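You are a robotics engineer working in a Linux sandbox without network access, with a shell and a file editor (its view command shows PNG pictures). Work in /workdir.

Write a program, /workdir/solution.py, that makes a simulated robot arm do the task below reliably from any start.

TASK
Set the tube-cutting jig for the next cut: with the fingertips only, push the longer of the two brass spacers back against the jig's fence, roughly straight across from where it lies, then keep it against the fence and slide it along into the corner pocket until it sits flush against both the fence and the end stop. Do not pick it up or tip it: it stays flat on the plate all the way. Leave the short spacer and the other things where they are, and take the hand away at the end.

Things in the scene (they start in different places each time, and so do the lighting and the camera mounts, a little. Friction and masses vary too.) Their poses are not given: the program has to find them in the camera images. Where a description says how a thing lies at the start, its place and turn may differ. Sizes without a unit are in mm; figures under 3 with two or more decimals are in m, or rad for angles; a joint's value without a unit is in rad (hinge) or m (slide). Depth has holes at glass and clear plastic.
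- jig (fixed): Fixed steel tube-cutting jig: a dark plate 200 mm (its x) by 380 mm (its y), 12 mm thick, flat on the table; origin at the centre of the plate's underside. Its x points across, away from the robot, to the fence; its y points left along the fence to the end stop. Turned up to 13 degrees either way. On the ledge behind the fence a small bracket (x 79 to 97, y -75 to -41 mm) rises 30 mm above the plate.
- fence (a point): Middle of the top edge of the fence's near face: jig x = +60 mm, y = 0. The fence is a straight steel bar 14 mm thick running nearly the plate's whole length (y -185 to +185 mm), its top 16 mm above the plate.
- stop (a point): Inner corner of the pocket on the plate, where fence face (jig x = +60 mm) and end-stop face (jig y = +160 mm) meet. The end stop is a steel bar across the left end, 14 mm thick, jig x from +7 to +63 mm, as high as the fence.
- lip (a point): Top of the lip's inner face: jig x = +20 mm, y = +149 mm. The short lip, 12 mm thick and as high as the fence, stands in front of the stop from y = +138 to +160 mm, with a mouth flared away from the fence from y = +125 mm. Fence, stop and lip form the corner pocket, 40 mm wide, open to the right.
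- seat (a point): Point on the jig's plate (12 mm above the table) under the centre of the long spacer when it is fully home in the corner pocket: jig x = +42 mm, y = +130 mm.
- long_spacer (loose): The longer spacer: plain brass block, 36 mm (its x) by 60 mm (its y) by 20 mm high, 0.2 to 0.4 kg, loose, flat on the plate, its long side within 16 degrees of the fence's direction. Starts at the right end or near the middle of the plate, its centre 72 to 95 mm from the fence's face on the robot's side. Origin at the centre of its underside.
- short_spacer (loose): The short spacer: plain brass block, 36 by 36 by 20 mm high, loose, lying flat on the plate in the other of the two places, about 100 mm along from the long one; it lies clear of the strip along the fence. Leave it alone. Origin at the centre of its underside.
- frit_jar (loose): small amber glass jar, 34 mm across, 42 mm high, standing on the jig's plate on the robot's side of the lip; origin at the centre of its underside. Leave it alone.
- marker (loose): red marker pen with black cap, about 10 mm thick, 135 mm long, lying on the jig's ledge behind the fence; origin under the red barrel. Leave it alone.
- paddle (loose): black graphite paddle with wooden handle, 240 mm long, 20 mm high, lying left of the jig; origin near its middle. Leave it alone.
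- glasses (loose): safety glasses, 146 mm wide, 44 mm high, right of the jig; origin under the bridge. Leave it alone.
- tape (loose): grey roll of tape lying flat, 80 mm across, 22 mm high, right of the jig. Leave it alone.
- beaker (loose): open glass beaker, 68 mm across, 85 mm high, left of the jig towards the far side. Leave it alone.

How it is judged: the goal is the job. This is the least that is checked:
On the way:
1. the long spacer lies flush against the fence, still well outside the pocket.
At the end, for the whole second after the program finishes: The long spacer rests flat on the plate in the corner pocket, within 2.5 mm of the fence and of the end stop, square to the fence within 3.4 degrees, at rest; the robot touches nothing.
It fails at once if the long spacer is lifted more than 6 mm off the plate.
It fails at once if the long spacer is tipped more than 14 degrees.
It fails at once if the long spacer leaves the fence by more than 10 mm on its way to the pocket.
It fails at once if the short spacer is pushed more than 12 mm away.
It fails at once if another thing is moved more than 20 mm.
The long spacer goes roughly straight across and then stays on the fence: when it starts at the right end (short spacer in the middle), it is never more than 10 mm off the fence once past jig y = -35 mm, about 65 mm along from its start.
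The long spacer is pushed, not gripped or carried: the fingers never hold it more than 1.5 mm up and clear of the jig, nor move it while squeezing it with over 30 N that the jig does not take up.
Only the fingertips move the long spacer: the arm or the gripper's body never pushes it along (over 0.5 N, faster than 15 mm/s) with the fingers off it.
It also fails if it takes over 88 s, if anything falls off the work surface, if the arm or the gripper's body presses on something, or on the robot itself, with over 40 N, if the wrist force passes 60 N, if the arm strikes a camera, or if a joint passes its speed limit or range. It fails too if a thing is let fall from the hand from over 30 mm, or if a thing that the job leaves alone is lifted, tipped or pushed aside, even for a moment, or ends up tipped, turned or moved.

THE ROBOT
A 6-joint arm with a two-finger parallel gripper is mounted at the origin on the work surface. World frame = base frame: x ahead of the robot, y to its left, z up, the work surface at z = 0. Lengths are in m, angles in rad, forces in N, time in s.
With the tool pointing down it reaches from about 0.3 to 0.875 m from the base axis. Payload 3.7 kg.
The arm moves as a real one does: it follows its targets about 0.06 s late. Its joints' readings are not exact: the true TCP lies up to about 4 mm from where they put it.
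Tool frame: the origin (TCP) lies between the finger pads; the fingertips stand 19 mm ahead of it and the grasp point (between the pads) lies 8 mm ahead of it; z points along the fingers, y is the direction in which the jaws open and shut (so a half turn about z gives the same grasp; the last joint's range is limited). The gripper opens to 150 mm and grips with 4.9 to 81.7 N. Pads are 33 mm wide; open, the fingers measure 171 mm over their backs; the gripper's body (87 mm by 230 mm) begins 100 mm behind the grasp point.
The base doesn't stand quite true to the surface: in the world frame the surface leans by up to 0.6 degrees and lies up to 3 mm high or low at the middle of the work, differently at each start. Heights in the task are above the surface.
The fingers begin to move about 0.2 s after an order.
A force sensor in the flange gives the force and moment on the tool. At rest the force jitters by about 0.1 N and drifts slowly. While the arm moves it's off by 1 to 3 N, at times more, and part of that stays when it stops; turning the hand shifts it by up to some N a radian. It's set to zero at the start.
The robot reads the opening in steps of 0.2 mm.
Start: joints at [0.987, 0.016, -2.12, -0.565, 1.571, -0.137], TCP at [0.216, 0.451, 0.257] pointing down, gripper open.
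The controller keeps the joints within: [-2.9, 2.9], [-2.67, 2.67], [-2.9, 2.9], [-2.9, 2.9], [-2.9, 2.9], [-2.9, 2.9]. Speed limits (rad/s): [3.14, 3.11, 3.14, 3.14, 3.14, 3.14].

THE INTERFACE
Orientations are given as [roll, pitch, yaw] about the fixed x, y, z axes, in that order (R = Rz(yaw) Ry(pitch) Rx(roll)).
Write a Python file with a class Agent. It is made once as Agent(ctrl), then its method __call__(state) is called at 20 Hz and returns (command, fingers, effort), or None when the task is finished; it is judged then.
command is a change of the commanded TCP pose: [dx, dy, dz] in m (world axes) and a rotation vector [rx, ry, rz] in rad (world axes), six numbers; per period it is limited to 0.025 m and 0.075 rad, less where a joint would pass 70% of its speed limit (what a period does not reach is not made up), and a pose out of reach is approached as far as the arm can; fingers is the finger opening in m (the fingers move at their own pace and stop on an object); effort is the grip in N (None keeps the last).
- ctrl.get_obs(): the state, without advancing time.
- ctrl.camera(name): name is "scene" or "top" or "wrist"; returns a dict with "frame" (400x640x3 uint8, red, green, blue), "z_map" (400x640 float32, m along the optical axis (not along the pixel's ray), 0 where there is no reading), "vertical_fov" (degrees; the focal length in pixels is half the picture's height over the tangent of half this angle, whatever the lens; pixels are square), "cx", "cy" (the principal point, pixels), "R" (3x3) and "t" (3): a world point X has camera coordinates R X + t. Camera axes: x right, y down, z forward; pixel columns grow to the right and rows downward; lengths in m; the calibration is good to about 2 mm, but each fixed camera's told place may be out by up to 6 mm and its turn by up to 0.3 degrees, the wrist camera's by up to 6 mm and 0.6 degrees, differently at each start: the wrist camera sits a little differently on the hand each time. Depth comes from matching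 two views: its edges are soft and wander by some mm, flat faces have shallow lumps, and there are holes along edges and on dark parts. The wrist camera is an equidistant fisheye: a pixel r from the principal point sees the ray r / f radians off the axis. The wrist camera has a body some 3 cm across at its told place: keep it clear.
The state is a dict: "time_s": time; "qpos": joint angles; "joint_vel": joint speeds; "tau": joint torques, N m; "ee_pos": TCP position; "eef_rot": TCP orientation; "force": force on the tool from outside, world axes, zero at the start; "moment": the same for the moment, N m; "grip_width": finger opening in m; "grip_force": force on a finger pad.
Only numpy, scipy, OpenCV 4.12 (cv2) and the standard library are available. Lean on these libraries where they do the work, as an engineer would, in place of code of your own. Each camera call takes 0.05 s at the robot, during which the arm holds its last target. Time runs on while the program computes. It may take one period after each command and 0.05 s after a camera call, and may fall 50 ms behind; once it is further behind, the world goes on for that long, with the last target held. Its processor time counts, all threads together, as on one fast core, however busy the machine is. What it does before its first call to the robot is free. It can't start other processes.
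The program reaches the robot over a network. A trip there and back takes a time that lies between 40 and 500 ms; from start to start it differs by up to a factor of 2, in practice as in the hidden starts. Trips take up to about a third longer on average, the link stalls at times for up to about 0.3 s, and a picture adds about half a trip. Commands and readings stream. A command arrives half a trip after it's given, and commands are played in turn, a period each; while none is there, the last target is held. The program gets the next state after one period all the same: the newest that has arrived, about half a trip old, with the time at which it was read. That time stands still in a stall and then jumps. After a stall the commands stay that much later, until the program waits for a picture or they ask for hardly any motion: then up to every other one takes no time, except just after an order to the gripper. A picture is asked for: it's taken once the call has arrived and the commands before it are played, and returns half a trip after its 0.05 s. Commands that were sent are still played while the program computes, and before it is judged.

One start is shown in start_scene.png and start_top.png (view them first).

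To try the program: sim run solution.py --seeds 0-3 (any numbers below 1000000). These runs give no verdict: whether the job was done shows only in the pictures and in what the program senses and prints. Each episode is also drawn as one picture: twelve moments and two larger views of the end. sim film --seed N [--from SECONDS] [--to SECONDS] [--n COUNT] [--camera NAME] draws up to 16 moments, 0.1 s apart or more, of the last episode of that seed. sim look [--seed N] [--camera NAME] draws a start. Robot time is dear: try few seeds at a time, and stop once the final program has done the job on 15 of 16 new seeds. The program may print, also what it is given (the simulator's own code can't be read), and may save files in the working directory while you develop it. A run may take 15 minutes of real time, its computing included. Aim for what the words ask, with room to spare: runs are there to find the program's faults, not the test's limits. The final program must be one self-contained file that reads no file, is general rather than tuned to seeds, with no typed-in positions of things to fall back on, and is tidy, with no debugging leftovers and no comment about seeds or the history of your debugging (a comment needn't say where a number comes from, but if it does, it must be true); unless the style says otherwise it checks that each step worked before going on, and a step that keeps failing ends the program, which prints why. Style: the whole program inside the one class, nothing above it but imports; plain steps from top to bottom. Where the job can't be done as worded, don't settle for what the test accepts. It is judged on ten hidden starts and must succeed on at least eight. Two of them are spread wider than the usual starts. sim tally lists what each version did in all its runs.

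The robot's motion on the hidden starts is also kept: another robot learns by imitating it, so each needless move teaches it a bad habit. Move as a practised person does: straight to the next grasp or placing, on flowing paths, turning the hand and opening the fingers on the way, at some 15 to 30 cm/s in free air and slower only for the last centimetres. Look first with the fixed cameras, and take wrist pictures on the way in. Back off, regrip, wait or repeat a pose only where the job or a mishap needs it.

View /workdir/start_scene.png

View /workdir/start_top.png

```bash
cd /workdir; ls -la; sim --help; sim run --help; sim look --help; sim film --help; nproc; python3 -c "import matplotlib; print(matplotlib.__version__)"
```

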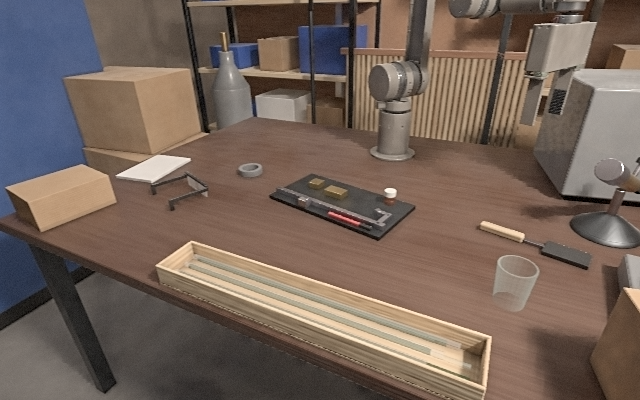

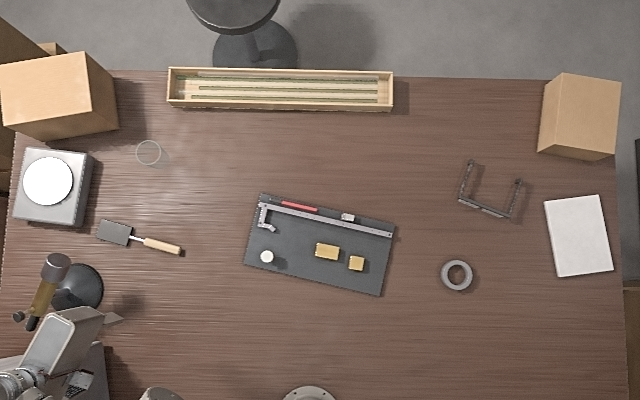

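```text
total 720
drwxr-xr-x  3 agent agent   4096 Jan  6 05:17 .
drwxr-xr-x 23 root  root    4096 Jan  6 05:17 ..
drwxr-xr-x  2 agent agent   4096 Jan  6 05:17 pics
-rw-r--r--  1 agent agent 377964 Jan  1  1970 start_scene.png
-rw-r--r--  1 agent agent 341472 Jan  1  1970 start_top.png
usage: sim [-h] {run,look,film,tally} ...

positional arguments:
  {run,look,film,tally}

options:
  -h, --help            show this help message and exit
usage: sim run [-h] [--seeds SEEDS] [--film] program

positional arguments:
  program

options:
  -h, --help     show this help message and exit
  --seeds SEEDS
  --film
usage: sim look [-h] [--seed SEED] [--camera CAMERA]

options:
  -h, --help       show this help message and exit
  --seed SEED
  --camera CAMERA
usage: sim film [-h] [--seed SEED] [--from START] [--to STOP] [--n N]
                [--camera CAMERA]

options:
  -h, --help       show this help message and exit
  --seed SEED
  --from START
  --to STOP
  --n N
  --camera CAMERA
4
Traceback (most recent call last):
  File "<string>", line 1, in <module>
    import matplotlib; print(matplotlib.__version__)
    ^^^^^^^^^^^^^^^^^
ModuleNotFoundError: No module named 'matplotlib'
```

```bash
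cd /workdir; mkdir -p dev data; cat > dev/grab.py <<'E'
import numpy as np, pickle, time, os
class Agent:
    def __init__(s, ctrl): s.c=ctrl
    def __call__(s, st):
        d={'st':st}
        for n in ('top','scene','wrist'):
            d[n]=s.c.camera(n); print(n, s.c.get_obs()['time_s'])
        k=len([f for f in os.listdir('/workdir/data') if f.startswith('g')])
        pickle.dump(d,open('/workdir/data/g%d.pkl'%k,'wb'))
        print(k,st)
        for n in ('top','scene','wrist'):
            print(n,{a:b for a,b in d[n].items() if a not in('frame','z_map')}, -d[n]['R'].T@d[n]['t'])
        return None
E
sim run dev/grab.py --seeds 0; ls data pics
```

```text
seed 0: ran (2.8 s)
  peaks (forces smoothed over 0.04 s; joint_speed as a share of its limit): {'wrist_N': 0.02, 'joint_speed': 0.0}
  printed:
    top 0.3333
    scene 0.875
    wrist 1.325
    0 {'time_s': 0.0, 'qpos': array([ 0.98718837,  0.01640141, -2.12044203, -0.56427414,  1.57080304,
           -0.13683228]), 'joint_vel': array([ 1.70156715e-03, -9.86242186e-04, -3.31148962e-03, -1.20892103e-03,
           -2.33277288e-03, -2.53652009e-05]), 'tau': array([-2.67421894e-02, -1.74683562e+01,  1.66923662e+01, -4.75944255e+00,
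           -1.15700587e-02,  4.60637606e-03]), 'ee_pos': array([0.21573463, 0.45049131, 0.25677404]), 'eef_rot': array([-3.14134416e+00,  1.75548362e-03,  1.12402086e+00]), 'force': array([0., 0., 0.]), 'moment': array([-7.20445265e-05, -1.01368950e-03,  6.13191323e-04]), 'grip_force': 0.0, 'grip_width': 0.149947}
    top {'vertical_fov': 50.18815136922574, 'cx': 318.16048600380356, 'cy': 210.52757177684748, 'R': array([[-0.00733278, -0.99996661, -0.00360728],
           [-0.9922419 ,  0.00772375, -0.12408202],
           [ 0.12410574,  0.00266943, -0.99226541]]), 't': array([-0.0327661 ,  0.55493889,  1.12467081])} [ 0.41081525 -0.04005344  1.18471169]
    scene {'vertical_fov': 57.929077222802896, 'cx': 321.95230594360464, 'cy': 197.53703732824235, 'R': array([[-0.45475662,  0.89051598,  0.01333093],
           [ 0.43374034,  0.23452018, -0.86998253],
           [-0.77785971, -0.38984815, -0.49290231]]), 't': array([ 0.26395551, -0.18956338,  1.38477706])} [1.27941908 0.34925261 0.51412421]
    wrist {'vertical_fov': 65.70646984690485, 'cx': 315.20067926015383, 'cy': 194.53199730426994, 'R': array([[ 9.01806785e-01, -4.32139425e-01, -1.99158087e-04],
           [-4.21141852e-01, -8.78959710e-01,  2.23761859e-01],
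           [-9.68713729e-02, -2.01706089e-01, -9.74643828e-01]]), 't': array([0.00773106, 0.458018  , 0.56178634])} [0.24033964 0.51923599 0.44505617]
1 run
data:
g0.pkl

pics:
```

```bash
cd /workdir; cat > dev/v.py <<'E'
import pickle,cv2,numpy as np
d=pickle.load(open('data/g0.pkl','rb'))
def cloud(c,fish=False):
    h,w=c['z_map'].shape; f=h/2/np.tan(np.radians(c['vertical_fov'])/2)
    u,v=np.meshgrid(np.arange(w),np.arange(h)); x=(u-c['cx'])/f;y=(v-c['cy'])/f
    if fish:
        r=np.hypot(x,y);k=np.tan(r)/r;x=x*k;y=y*k
    P=np.dstack([x,y,np.ones_like(x)])*c['z_map'][...,None]
    return (P-c['t'])@c['R']
c=d['top'];P=cloud(c)
a=cv2.resize(c['frame'][170:310,220:420,::-1],None,fx=5,fy=5,interpolation=cv2.INTER_CUBIC)
z=cv2.applyColorMap(np.clip((P[...,2]+.01)/.06*255,0,255).astype('u1'),cv2.COLORMAP_JET);z[c['z_map']==0]=0
b=cv2.resize(z[170:310,220:420],None,fx=5,fy=5,interpolation=0)
cv2.imwrite('pics/a.png',np.vstack([a,b]))
c=d['wrist'];z=cv2.applyColorMap(np.clip(c['z_map']/.5*255,0,255).astype('u1'),cv2.COLORMAP_JET);z[c['z_map']==0]=0
cv2.imwrite('pics/b.png',cv2.resize(np.vstack([c['frame'][...,::-1],z]),None,fx=1.5,fy=1.5))
from scipy.spatial.transform import Rotation as Ro
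Rt=Ro.from_euler('xyz',d['st']['eef_rot']).as_matrix()
print(Rt.T@(-c['R'].T@c['t']-d['st']['ee_pos']), c['R']@Rt)
E
python3 dev/v.py
```

View /workdir/pics/a.png

View /workdir/pics/b.png

```text
[ 0.07229723 -0.00755872 -0.18840747] [[-8.80035636e-05  9.99999995e-01 -4.91807431e-05]
 [-9.75035155e-01 -9.67271787e-05 -2.22050526e-01]
 [-2.22050530e-01  2.84117159e-05  9.75035159e-01]]
```

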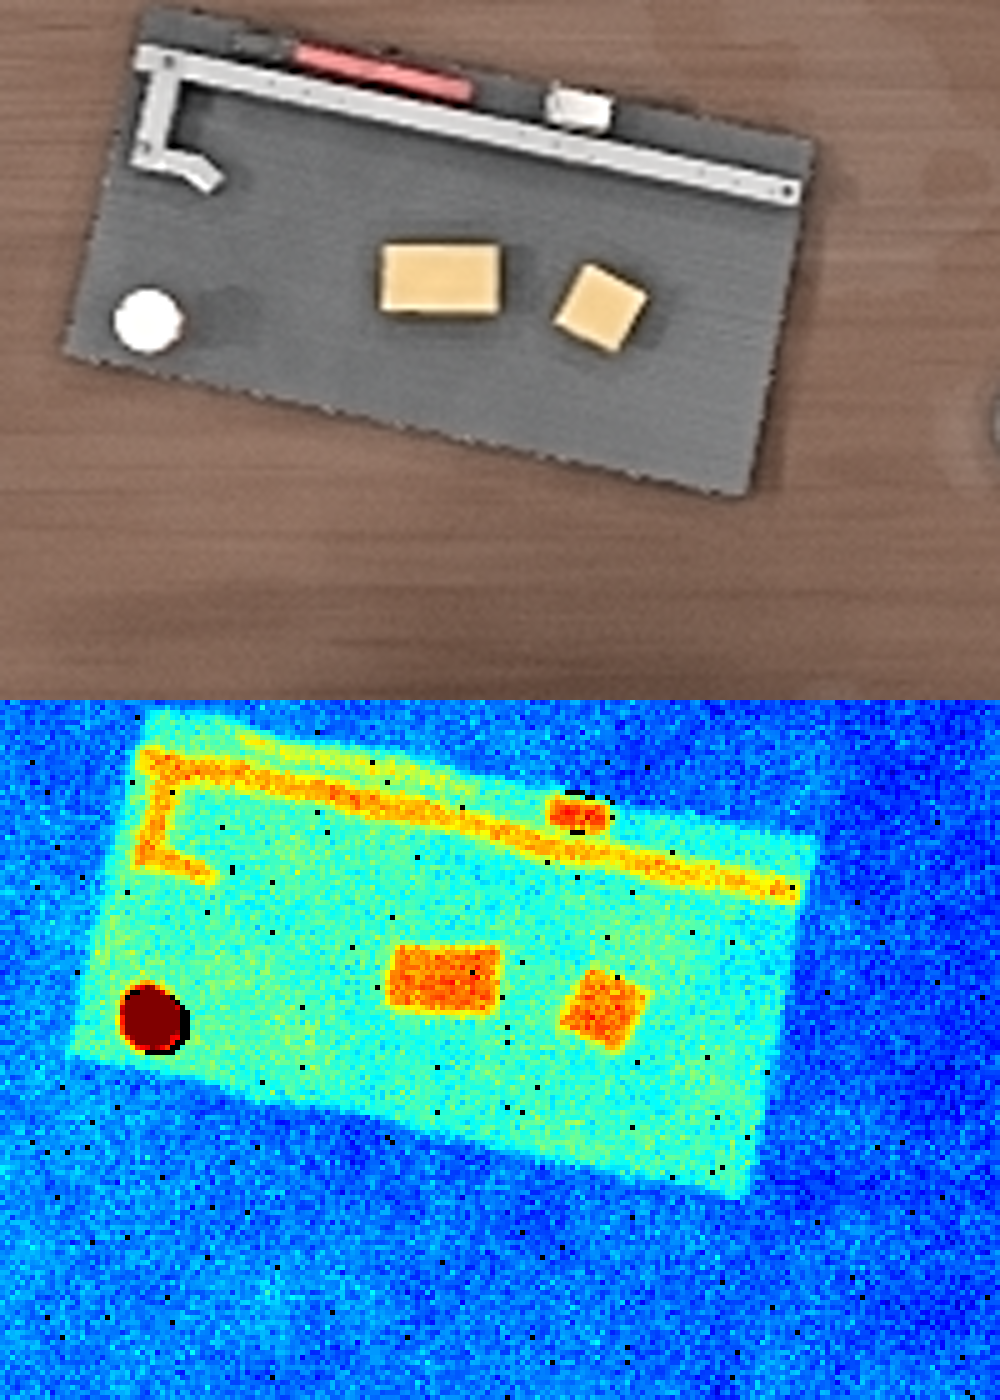

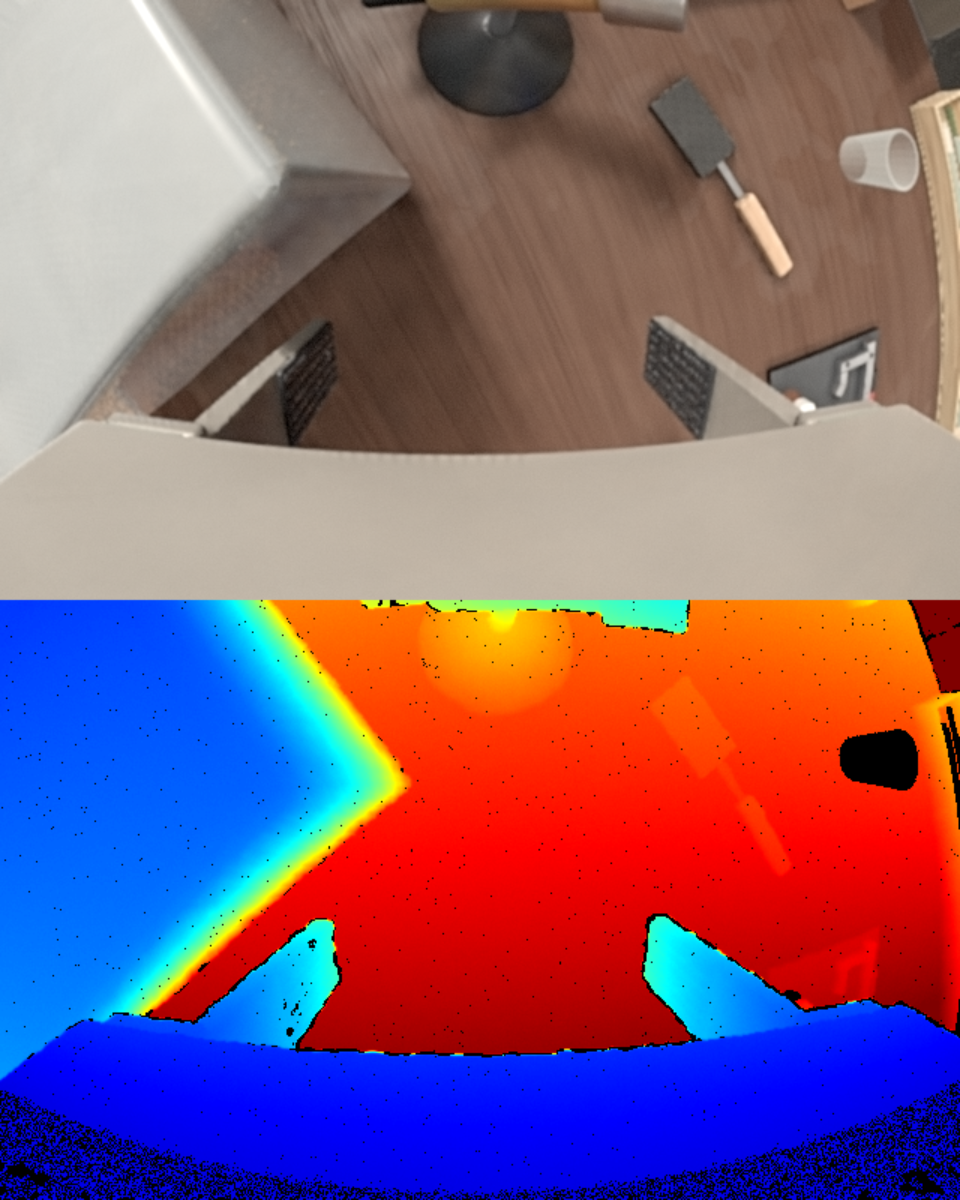

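```bash
cd /workdir; cat > dev/probe.py <<'E'
import numpy as np, pickle, os, cv2
from scipy.spatial.transform import Rotation as Ro
def cloud(c,fish=False):
    h,w=c['z_map'].shape; f=h/2/np.tan(np.radians(c['vertical_fov'])/2)
    u,v=np.meshgrid(np.arange(w),np.arange(h)); x=(u-c['cx'])/f;y=(v-c['cy'])/f
    if fish:
        r=np.hypot(x,y);k=np.tan(r)/r;x=x*k;y=y*k
    P=np.dstack([x,y,np.ones_like(x)])*c['z_map'][...,None]
    return (P-c['t'])@c['R']
def coarse(c):
    P=cloud(c)[c['z_map']>0]
    P=P[(abs(P[:,0]-.5)<.3)&(abs(P[:,1])<.4)]
    A=np.c_[P[:,:2],np.ones(len(P))]; k=np.array([0,0,np.median(P[:,2])])
    for tol in(.01,.006,.004):
        m=abs(P[:,2]-A@k)<tol;k=np.linalg.lstsq(A[m],P[m,2],rcond=None)[0]
    h=P[:,2]-A@k
    g=.004;ij=((P[:,:2]-[.2,-.4])/g).astype(int)
    S=np.zeros((150,200),'f4');N=S.copy();np.add.at(S,tuple(ij.T),np.clip(h,0,.035));np.add.at(N,tuple(ij.T),1)
    H=S/np.maximum(N,1);best=(9e9,)
    X,Y=np.meshgrid(np.arange(-40,41)*g,np.arange(-58,59)*g,indexing='ij')
    for a in np.radians(np.arange(-20,20.1,1)):
        x=X*np.cos(a)+Y*np.sin(a);y=-X*np.sin(a)+Y*np.cos(a)
        T=.012*((abs(x)<.1)&(abs(y)<.19))+.016*(((abs(x-.067)<.007)&(abs(y)<.185))|((abs(x-.035)<.028)&(abs(y-.167)<.007)))
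        r=cv2.matchTemplate(H,T.astype('f4'),cv2.TM_CCOEFF_NORMED);_,v,_,l=cv2.minMaxLoc(r)
        if -v<best[0]:best=(-v,a,np.array([.2+(l[1]+40.5)*g,-.4+(l[0]+58.5)*g]))
    _,a,o=best;R=Ro.from_euler('z',a).as_matrix()
    o=np.r_[o,k@np.r_[o,1]+.012]
    Q=(P-o)@R;m=(h>.024)&(h<.04)&(Q[:,0]>-.08)&(Q[:,0]<.03)&(Q[:,1]>-.17)&(Q[:,1]<.07)
    Q=Q[m];s=Q[:,1]>-.05
    L=Q[s] if s.sum()>len(s)/2 else Q[~s]
    print(best,k,np.median(L,0));return o,R,a,np.median(L,0)
class Agent:
    def __init__(s, ctrl): s.c=ctrl; s.g=s.run(); s.log=[]; s.pics=[]; s.w=0.;s.e=20
    def __call__(s, st):
        s.st=st
        r=next(s.g,None)
        if r is None:
            k=len([f for f in os.listdir('/workdir/data') if f.startswith('p')])
            pickle.dump((s.log,s.pics),open('/workdir/data/p%d.pkl'%k,'wb'));return None
        s.log.append((st,s.p.copy(),s.tag));return r,s.w,s.e
    def pic(s,n='wrist'):
        c=s.c.camera(n);c['st']=s.c.get_obs();c['name']=n;s.pics.append(c);return c
    def go(s,p,T,R=None,lin=False):
        p0=s.p.copy();rv=np.zeros(3) if R is None else (R*s.R.inv()).as_rotvec();n=int(T*20);u0=0
        for i in range(1,n+1):
            u=i/n
            if not lin:u=u*u*(3-2*u)
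            s.p=p0+(p-p0)*u
            yield np.r_[(p-p0)*(u-u0),rv*(u-u0)];u0=u
        if R is not None:s.R=R
    def run(s):
        s.tag='go';s.p=s.st['ee_pos'].copy();s.R=Ro.from_euler('xyz',s.st['eef_rot'])
        o,R,a,L=coarse(s.pic('top'));W=lambda x,y,z:o+R@[x,y,z+.019]
        s.pic()
        yield from s.go(W(L[0]-.045,L[1]-.02,.12),2.5,Ro.from_euler('xyz',[np.pi,0,np.pi/2+a]))
        s.pic()
        yield from s.go(W(L[0]-.045,L[1],.06),.6)
        s.pic()
        yield from s.go(W(L[0]-.045,L[1],.012),.8)
        s.pic()
        s.tag='push'
        yield from s.go(W(.002,L[1],.012),2)
        s.pic()
        s.tag='creep';f0=s.st['force'].copy()
        for i in range(100):
            if np.linalg.norm(s.st['force']-f0)>15:break
            yield from s.go(s.p+R@[.00025,0,0],.05,lin=True)
        s.tag='hold'
        yield from s.go(s.p,.8)
        s.pic();s.pic('top');s.pic('scene')
        s.tag='back'
        yield from s.go(s.p+R@[-.02,0,0],.6)
        s.w=.02;s.e=8
        yield from s.go(s.p,1)
        s.pic()
        s.tag='creep2';f0=s.st['force'].copy()
        for i in range(60):
            if np.linalg.norm(s.st['force']-f0)>25 or s.st['grip_width']<.012:break
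            yield from s.go(s.p+R@[.0003,0,0],.05,lin=True)
        s.tag='hold'
        yield from s.go(s.p,.8)
        yield from s.go(s.p+R@[-.01,0,0],.6)
        s.pic()
E
sim run dev/probe.py --seeds 0; ls pics
cat > dev/lg.py <<'E'
import pickle,sys,numpy as np,cv2
np.set_printoptions(precision=1,suppress=True,linewidth=200)
log,pics=pickle.load(open(sys.argv[1],'rb'))
for i,(st,p,tag) in enumerate(log):
    if i%2==0: print(i,tag,'%.2f'%st['time_s'],p*1e3,(st['ee_pos']-p)*1e3,st['force'],'%.1f %.1f'%(st['grip_width']*1e3,st['grip_force']))
w=[c['frame'][...,::-1] for c in pics if c['name']=='wrist'][1:7]
cv2.imwrite('pics/a.png',np.vstack([np.hstack(w[i:i+2]) for i in(0,2,4)]))
E
python3 dev/lg.py data/p0.pkl
```

View /workdir/pics/a.png

```text
seed 0: ran (21.56 s, 0.09 s of it while the program computed)
  peaks (forces smoothed over 0.04 s; joint_speed as a share of its limit): {'wrist_N': 58.08, 'joint_speed': 0.3}
  printed:
    (-0.8504527807235718, np.float64(-0.20943951023931956), array([ 0.534, -0.01 ])) [-0.00112892  0.00721088  0.00493365] [-0.01930488 -0.00519587  0.01886544]
seed 0 drawn, picture: /workdir/pics/film_2_0.png
1 run
a.png
b.png
film_2_0.png
0 go 0.00 [216.  449.9 256.7] [-0.3  0.6  0.1] [0. 0. 0.] 149.9 0.0
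2 go 1.02 [218.3 445.6 255.7] [-2.6  4.9  1. ] [ 0.4  0.1 -0.3] 149.9 0.0
4 go 1.16 [222.7 437.3 253.9] [-7.  13.2  2.8] [-0.  -0.3 -0.1] 149.9 0.0
6 go 1.25 [229.1 425.3 251.4] [-13.3  25.1   5.4] [-0.  -0.  -0.1] 149.9 0.0
8 go 1.32 [237.1 410.1 248.1] [-21.3  40.2   8.6] [-0.7  0.6 -0.1] 149.9 0.0
10 go 1.39 [246.7 392.  244.2] [-29.9  56.5  12. ] [-0.8  1.3 -0.5] 149.9 0.0
12 go 1.49 [257.7 371.4 239.8] [-37.8  71.6  15.3] [-0.4  1.  -0.2] 144.1 0.0
14 go 1.65 [269.8 348.6 234.8] [-41.2  78.3  17.2] [-0.1  1.9  0.6] 117.8 0.0
16 go 1.76 [282.8 324.  229.5] [-45.6  86.4  19. ] [-0.9  1.3 -0.9] 98.7 0.0
18 go 1.86 [296.6 297.9 223.9] [-49.8  94.4  20.7] [ 0.1 -0.2 -0.3] 80.9 0.0
20 go 1.93 [311.  270.7 218.1] [-57.1 108.   23.7] [ 0.7  1.3 -0.1] 69.2 0.0
22 go 2.01 [325.8 242.9 212.1] [-62.2 117.6  25.8] [-0.4  0.3  0.2] 54.5 0.0
24 go 2.14 [340.8 214.6 206. ] [-60.3 113.7  25. ] [-1.9  1.9  0.2] 30.8 0.0
26 go 2.21 [355.8 186.4 199.9] [-66.2 124.9  27.5] [-3.2  0.7  0.2] 19.1 0.0
28 go 2.31 [370.6 158.5 193.9] [-66.9 126.1  27.8] [-1.2  1.8  1.3] 3.7 0.0
30 go 2.44 [385.  131.3 188.1] [-61.8 116.3  25.8] [-1.3  1.9 -1.2] 0.4 0.0
32 go 2.51 [398.8 105.2 182.5] [-65.6 123.6  27.7] [-2.6 -0.3 -1. ] 0.4 0.0
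34 go 2.61 [411.8  80.6 177.2] [-63.5 119.9  27.6] [-1.6  0.2 -0.4] 0.4 0.0
36 go 2.74 [423.9  57.8 172.3] [-55.8 105.3  24.5] [-1.2  2.  -1.7] 0.4 0.0
38 go 2.86 [434.9  37.2 167.8] [-55.5 103.1  23.1] [-3.3  2.4 -0.2] 0.4 0.0
40 go 2.96 [444.5  19.1 163.9] [-52.8 100.2  23.6] [-2.2  1.2  1.2] 0.4 0.0
42 go 3.02 [452.5   3.9 160.7] [-52.4  97.8  22.4] [-2.  -0.9  1.6] 0.4 0.0
44 go 3.11 [458.9  -8.1 158.1] [-48.1  88.8  20. ] [-0.8  1.7 -0.3] 0.4 0.0
46 go 3.24 [463.3 -16.4 156.3] [-36.6  67.   15.2] [-1.6 -0.1  0.3] 0.4 0.0
48 go 3.36 [465.6 -20.7 155.4] [-26.7  48.3  11.2] [-2.5 -0.9 -0.6] 0.4 0.0
50 go 3.43 [465.9 -20.9 154.1] [-20.3  35.7   9.7] [-2.5  0.4  0.7] 0.4 0.0
52 go 4.12 [466.5 -18.2 145.9] [-0.6 -2.8 10.1] [-2.7  0.3  0.2] 0.4 0.0
54 go 4.22 [467.4 -13.9 132.7] [-1.5 -7.  23.3] [-2.5  0.3  0.1] 0.4 0.0
56 go 4.30 [468.5  -9.1 117.8] [ -2.5 -11.8  38.2] [-2.5  0.5  0.1] 0.4 0.0
58 go 4.37 [469.4  -4.8 104.6] [ -3.3 -16.1  51.4] [-2.6  0.5 -0.3] 0.4 0.0
60 go 4.53 [469.9  -2.1  96.4] [ -1.2 -17.4  56.5] [-2.1  0.5  1. ] 0.4 0.0
62 go 4.58 [470.   -1.7  94.7] [ -0.8 -16.1  53. ] [-2.  -0.2  0.9] 0.4 0.0
64 go 5.20 [470.   -1.7  90.8] [0.5 0.7 5.3] [-2.9 -0.3 -0.2] 0.4 0.0
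66 go 5.35 [470.   -1.7  84.1] [ 0.6  0.7 12.4] [-2.5  0.4  0.3] 0.4 0.0
68 go 5.45 [470.   -1.7  75.7] [ 0.6  0.7 20.8] [-2.7  0.1  0. ] 0.4 0.0
70 go 5.53 [470.   -1.7  66.8] [ 0.7  0.7 29.8] [-2.8 -0.3 -0. ] 0.4 0.0
72 go 5.64 [470.   -1.7  58.4] [ 1.2  0.5 37.1] [-3.   0.3 -0.2] 0.4 0.0
74 go 5.75 [470.   -1.7  51.7] [ 1.5  0.4 39.9] [-2.  -0.1  1.3] 0.4 0.0
76 go 5.87 [470.   -1.7  47.8] [ 0.8  0.4 33.9] [-1.9 -0.4  0.7] 0.4 0.0
78 push 5.93 [470.1  -1.7  47.3] [ 0.4  0.5 28.2] [-1.5  0.6  0.8] 0.4 0.0
80 push 6.61 [471.1  -1.9  47.3] [-0.9  0.7  0.6] [-2.3  0.6  0. ] 0.4 0.0
82 push 6.71 [472.8  -2.3  47.3] [-2.5  1.   0.7] [-2.6  0.6  0. ] 0.4 0.0
84 push 6.79 [475.3  -2.8  47.3] [-5.   1.6  0.7] [-2.3  0.6  0.2] 0.4 0.0
86 push 6.91 [478.4  -3.5  47.3] [-8.1  2.2  0.7] [-2.8  0.7 -0. ] 0.4 0.0
88 push 7.01 [482.   -4.3  47.3] [-10.8   2.8   1. ] [-2.8  0.2  0.1] 0.4 0.0
90 push 7.09 [486.1  -5.1  47.3] [-13.3   3.4   1.3] [-3.   0.7 -0. ] 0.4 0.0
92 push 7.19 [490.5  -6.1  47.3] [-15.7   3.9   1.6] [-2.7  0.8  0.4] 0.4 0.0
94 push 7.30 [495.2  -7.1  47.3] [-17.3   4.2   1.4] [-2.7  0.1 -0.4] 0.4 0.0
96 push 7.40 [500.   -8.1  47.3] [-19.1   4.6   1.2] [-3.3  0.8  0.8] 0.4 0.3
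98 push 7.46 [504.9  -9.1  47.3] [-22.7   5.4   0.9] [-3.9  1.1  0.8] 0.4 0.4
100 push 7.56 [509.7 -10.1  47.3] [-23.8   5.6   0.8] [-3.2  1.3  0.6] 0.4 0.4
102 push 7.71 [514.4 -11.1  47.3] [-21.5   5.    0.7] [-4.   1.1  0.5] 0.4 0.5
104 push 7.80 [518.8 -12.1  47.3] [-21.6   5.    0.7] [-3.4  1.2  0.7] 0.4 0.5
106 push 7.90 [522.9 -12.9  47.3] [-20.8   4.9   0.7] [-3.7  1.2  1. ] 0.4 0.5
108 push 8.00 [526.5 -13.7  47.3] [-19.6   4.6   0.8] [-4.2  0.5  0.9] 0.4 0.5
110 push 8.11 [529.6 -14.4  47.3] [-17.5   4.2   0.8] [-3.5  0.6  1.2] 0.4 0.5
112 push 8.21 [532.1 -14.9  47.3] [-15.4   3.7   0.8] [-4.5  0.8  1.6] 0.4 0.5
114 push 8.26 [533.8 -15.3  47.3] [-15.    3.6   0.8] [-3.3  0.3  1.2] 0.4 0.6
116 push 8.34 [534.8 -15.5  47.3] [-12.5   3.1   0.8] [-4.2  0.2  2.3] 0.4 0.6
118 creep 8.49 [535.1 -15.6  47.3] [-7.4  2.   0.8] [-3.6  0.6  1.4] 0.4 0.6
120 creep 9.12 [535.6 -15.7  47.3] [-0.5  0.5  0.7] [-3.2  0.4  0.1] 0.4 0.2
122 creep 9.27 [536.1 -15.8  47.3] [-0.9  0.7  0.7] [-3.   0.6  0.4] 0.4 0.2
124 creep 9.39 [536.6 -15.9  47.3] [-1.4  0.7  0.7] [-3.4  0.8  0.3] 0.4 0.2
126 creep 9.45 [537.1 -16.   47.3] [-1.9  0.9  0.7] [-3.2  0.4  0.2] 0.4 0.2
128 creep 9.58 [537.6 -16.1  47.3] [-2.1  0.9  0.7] [-3.9  0.5  1. ] 0.4 0.5
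130 creep 9.68 [538.1 -16.2  47.3] [-2.   0.9  0.7] [-3.7  0.1  0.8] 0.4 0.5
132 creep 9.78 [538.5 -16.3  47.3] [-2.   0.9  0.7] [-3.9  0.2  0.9] 0.4 0.5
134 creep 9.88 [539.  -16.4  47.3] [-1.9  0.9  0.7] [-3.8  0.5  0.8] 0.4 0.5
136 creep 9.98 [539.5 -16.5  47.3] [-1.9  0.9  0.7] [-3.9  0.3  0.8] 0.4 0.5
138 creep 10.08 [540.  -16.6  47.3] [-1.9  0.9  0.7] [-3.7  0.7  0.7] 0.4 0.5
140 creep 10.18 [540.5 -16.7  47.3] [-1.9  0.9  0.7] [-3.6  0.5  0.5] 0.4 0.5
142 creep 10.27 [541.  -16.8  47.3] [-1.9  0.9  0.7] [-3.8  0.5  0.4] 0.4 0.5
144 creep 10.36 [541.5 -16.9  47.3] [-2.   0.9  0.7] [-3.5 -0.   0.7] 0.4 0.5
146 creep 10.46 [542.  -17.   47.3] [-2.   0.9  0.7] [-3.6  0.5  0.5] 0.4 0.5
148 creep 10.57 [542.5 -17.1  47.3] [-1.9  0.9  0.7] [-3.9  0.5  0.6] 0.4 0.4
150 creep 10.68 [542.9 -17.2  47.3] [-2.   0.9  0.7] [-3.3  0.6  0.8] 0.4 0.5
152 creep 10.77 [543.4 -17.3  47.3] [-2.1  0.9  0.7] [-3.9  0.6  0.7] 0.4 0.4
154 creep 10.83 [543.9 -17.4  47.3] [-2.2  1.   0.7] [-3.8  0.4  0.5] 0.4 0.4
156 creep 10.93 [544.4 -17.5  47.3] [-2.2  1.   0.7] [-4.4  1.1  0.9] 0.4 1.0
158 creep 11.06 [544.9 -17.6  47.3] [-2.5  1.1  0.6] [-11.4   2.5   9.1] 0.4 4.7
160 hold 11.16 [544.9 -17.6  47.3] [-2.4  1.1  0.6] [-18.2   3.7  16.5] 0.4 8.0
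162 hold 11.27 [544.9 -17.6  47.3] [-2.4  1.1  0.6] [-25.5   4.7  25.5] 0.4 11.8
164 hold 11.38 [544.9 -17.6  47.3] [-2.3  1.1  0.5] [-30.2   5.2  29.5] 0.4 14.3
166 hold 11.47 [544.9 -17.6  47.3] [-2.3  1.1  0.4] [-37.    6.4  37.8] 0.4 17.9
168 hold 11.58 [544.9 -17.6  47.3] [-2.3  1.1  0.4] [-40.8   6.9  43.2] 0.4 19.9
170 hold 11.68 [544.9 -17.6  47.3] [-2.3  1.1  0.4] [-40.8   7.2  43.5] 0.4 19.9
172 hold 11.75 [544.9 -17.6  47.3] [-2.3  1.1  0.4] [-40.8   6.8  43.3] 0.4 19.9
174 hold 11.85 [544.9 -17.6  47.3] [-2.3  1.1  0.4] [-41.    7.   43.4] 0.4 19.9
176 back 13.51 [543.5 -17.3  47.3] [-0.8  0.8  0.4] [-40.8   7.   43.3] 0.4 19.9
178 back 13.61 [539.8 -16.6  47.3] [2.8 0.  0.4] [-40.7   7.2  43.4] 0.4 19.9
180 back 13.71 [535.1 -15.6  47.3] [ 7.5 -1.   0.4] [-40.8   6.9  43.4] 0.4 19.9
182 back 13.80 [530.4 -14.5  47.3] [12.2 -2.   0.4] [-41.1   7.   43.3] 0.4 19.9
184 back 13.93 [526.8 -13.8  47.3] [15.7 -2.7  0.3] [-17.9   3.7  16.2] 0.4 8.0
186 back 14.03 [525.3 -13.5  47.3] [16.5 -3.   0.4] [-2.5  0.3 -0.1] 0.4 0.0
188 back 14.12 [525.3 -13.5  47.3] [12.1 -2.3 -0.1] [-2.   0.6 -0. ] 0.4 0.0
190 back 14.19 [525.3 -13.5  47.3] [ 8.3 -1.7 -0.2] [-2.1 -0.  -0. ] 0.4 0.0
192 back 14.29 [525.3 -13.5  47.3] [ 3.6 -0.9  0.1] [-2.   0.6 -0. ] 0.4 0.0
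194 back 14.43 [525.3 -13.5  47.3] [0.1 0.  0.4] [-2.2 -0.  -0.3] 0.4 0.0
196 back 14.53 [525.3 -13.5  47.3] [-0.   0.2  0.6] [-2.  -0.1  0.2] 0.4 0.0
198 back 14.62 [525.3 -13.5  47.3] [-0.   0.3  0.6] [-1.9 -0.2 -0. ] 0.7 0.0
200 back 14.68 [525.3 -13.5  47.3] [-0.   0.4  0.6] [-1.8 -0.1 -0.3] 6.5 0.0
202 back 14.82 [525.3 -13.5  47.3] [-0.   0.5  0.6] [-2.  -0.2 -0.2] 19.1 0.0
204 back 14.93 [525.3 -13.5  47.3] [0.1 0.4 0.7] [-1.7 -0.3 -0.4] 20.0 0.0
206 back 15.01 [525.3 -13.5  47.3] [0.2 0.4 0.7] [-2.2 -0.1 -0.1] 20.0 0.0
208 creep2 15.68 [525.9 -13.6  47.3] [-0.3  0.5  0.8] [-1.9 -0.2  0. ] 20.0 0.0
210 creep2 15.78 [526.5 -13.7  47.3] [-0.9  0.7  0.8] [-1.8 -0.1 -0.2] 20.0 0.0
212 creep2 15.88 [527.1 -13.8  47.3] [-1.5  0.8  0.8] [-1.9 -0.3 -0.3] 20.0 0.0
214 creep2 15.94 [527.7 -14.   47.3] [-2.   0.9  0.8] [-2.1  0.  -0.2] 20.0 0.0
216 creep2 16.04 [528.3 -14.1  47.3] [-2.3  1.   1. ] [-2.  -0.5 -0.1] 20.0 0.0
218 creep2 16.19 [528.9 -14.2  47.3] [-1.3  0.9  1.7] [-2.   0.2 -0.4] 20.0 0.0
220 creep2 16.29 [529.4 -14.3  47.3] [-1.5  0.9  1.6] [-2.6  0.1 -0.1] 20.0 0.0
222 creep2 16.39 [530.  -14.5  47.3] [-1.7  1.   1.3] [-3.   0.   0.1] 20.0 0.0
224 creep2 16.44 [530.6 -14.6  47.3] [-2.1  1.1  1.2] [-3.  -0.  -0.2] 20.0 0.0
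226 creep2 16.58 [531.2 -14.7  47.3] [-2.   1.1  0.9] [-2.5  0.4 -0.1] 20.0 0.0
228 creep2 16.68 [531.8 -14.8  47.3] [-2.2  1.2  0.8] [-2.6  0.6  0. ] 20.0 0.0
230 creep2 16.78 [532.4 -15.   47.3] [-2.3  1.2  0.8] [-2.8  0.4 -0.3] 20.0 0.0
232 creep2 16.88 [533.  -15.1  47.3] [-2.3  1.2  0.7] [-2.4  0.5 -0.1] 20.0 0.0
234 creep2 16.97 [533.6 -15.2  47.3] [-2.4  1.3  0.8] [-2.8 -0.1 -0.3] 20.0 0.0
236 creep2 17.09 [534.1 -15.3  47.3] [-2.2  1.3  0.7] [-2.5  0.3  0.5] 20.0 0.0
238 creep2 17.18 [534.7 -15.5  47.3] [-2.3  1.2  0.7] [-2.7  0.4  0.1] 20.0 0.0
240 creep2 17.29 [535.3 -15.6  47.3] [-2.5  1.2  0.6] [-8.6  1.7  6.5] 20.0 3.1
242 creep2 17.38 [535.9 -15.7  47.3] [-3.   1.3  0.6] [-14.3   2.7  13.2] 20.0 6.3
244 creep2 17.47 [536.5 -15.8  47.3] [-3.4  1.4  0.6] [-18.3   2.9  17.6] 19.7 8.2
246 creep2 17.57 [537.1 -16.   47.3] [-3.7  1.4  0.6] [-18.6   3.1  15.2] 19.1 8.2
248 creep2 17.64 [537.7 -16.1  47.3] [-3.9  1.5  0.6] [-18.4   2.8  15.6] 18.2 8.2
250 creep2 17.78 [538.3 -16.2  47.3] [-3.7  1.4  0.6] [-18.8   2.9  16. ] 16.5 8.2
252 creep2 17.89 [538.8 -16.3  47.3] [-3.6  1.4  0.6] [-18.6   3.8  15.9] 15.2 8.2
254 creep2 17.96 [539.4 -16.5  47.3] [-3.8  1.5  0.6] [-18.5   3.5  16.1] 14.5 8.2
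256 creep2 18.09 [540.  -16.6  47.3] [-3.6  1.4  0.6] [-18.6   3.3  16.6] 12.8 8.2
258 hold 18.19 [540.3 -16.7  47.3] [-3.3  1.4  0.6] [-18.6   3.1  16.2] 11.7 8.2
260 hold 18.27 [540.3 -16.7  47.3] [-2.9  1.3  0.6] [-18.5   3.4  15.9] 10.8 8.2
262 hold 18.31 [540.3 -16.7  47.3] [-2.6  1.2  0.6] [-18.4   2.9  16.5] 10.2 8.2
264 hold 18.49 [540.3 -16.7  47.3] [-1.5  1.   0.6] [-18.2   3.1  16.5] 8.0 8.2
266 hold 18.57 [540.3 -16.7  47.3] [-1.1  0.9  0.6] [-18.3   3.3  16.5] 7.2 8.2
268 hold 18.68 [540.3 -16.7  47.3] [-1.   0.9  0.6] [-18.2   3.2  16.5] 6.9 8.2
270 hold 18.79 [540.3 -16.7  47.3] [-1.   0.9  0.6] [-18.2   3.1  16.4] 6.9 8.2
272 hold 18.89 [540.3 -16.7  47.3] [-1.   0.9  0.6] [-18.2   3.3  16.6] 6.9 8.2
274 hold 18.98 [540.1 -16.6  47.3] [-0.8  0.8  0.6] [-18.6   3.1  16.4] 6.9 8.2
276 hold 19.07 [538.8 -16.3  47.3] [0.5 0.6 0.6] [-18.2   2.9  16.4] 6.9 8.2
278 hold 19.14 [536.6 -15.9  47.3] [2.7 0.1 0.6] [-18.6   3.1  16.3] 6.9 8.2
280 hold 19.22 [534.2 -15.4  47.3] [ 5.1 -0.4  0.6] [-18.2   3.4  16.3] 6.9 8.2
282 hold 19.39 [532.1 -14.9  47.3] [ 7.3 -0.9  0.6] [-18.3   3.4  16.6] 6.9 8.2
284 hold 19.47 [530.7 -14.6  47.3] [ 8.5 -1.1  0.6] [-18.3   3.3  16.9] 7.2 8.2
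```

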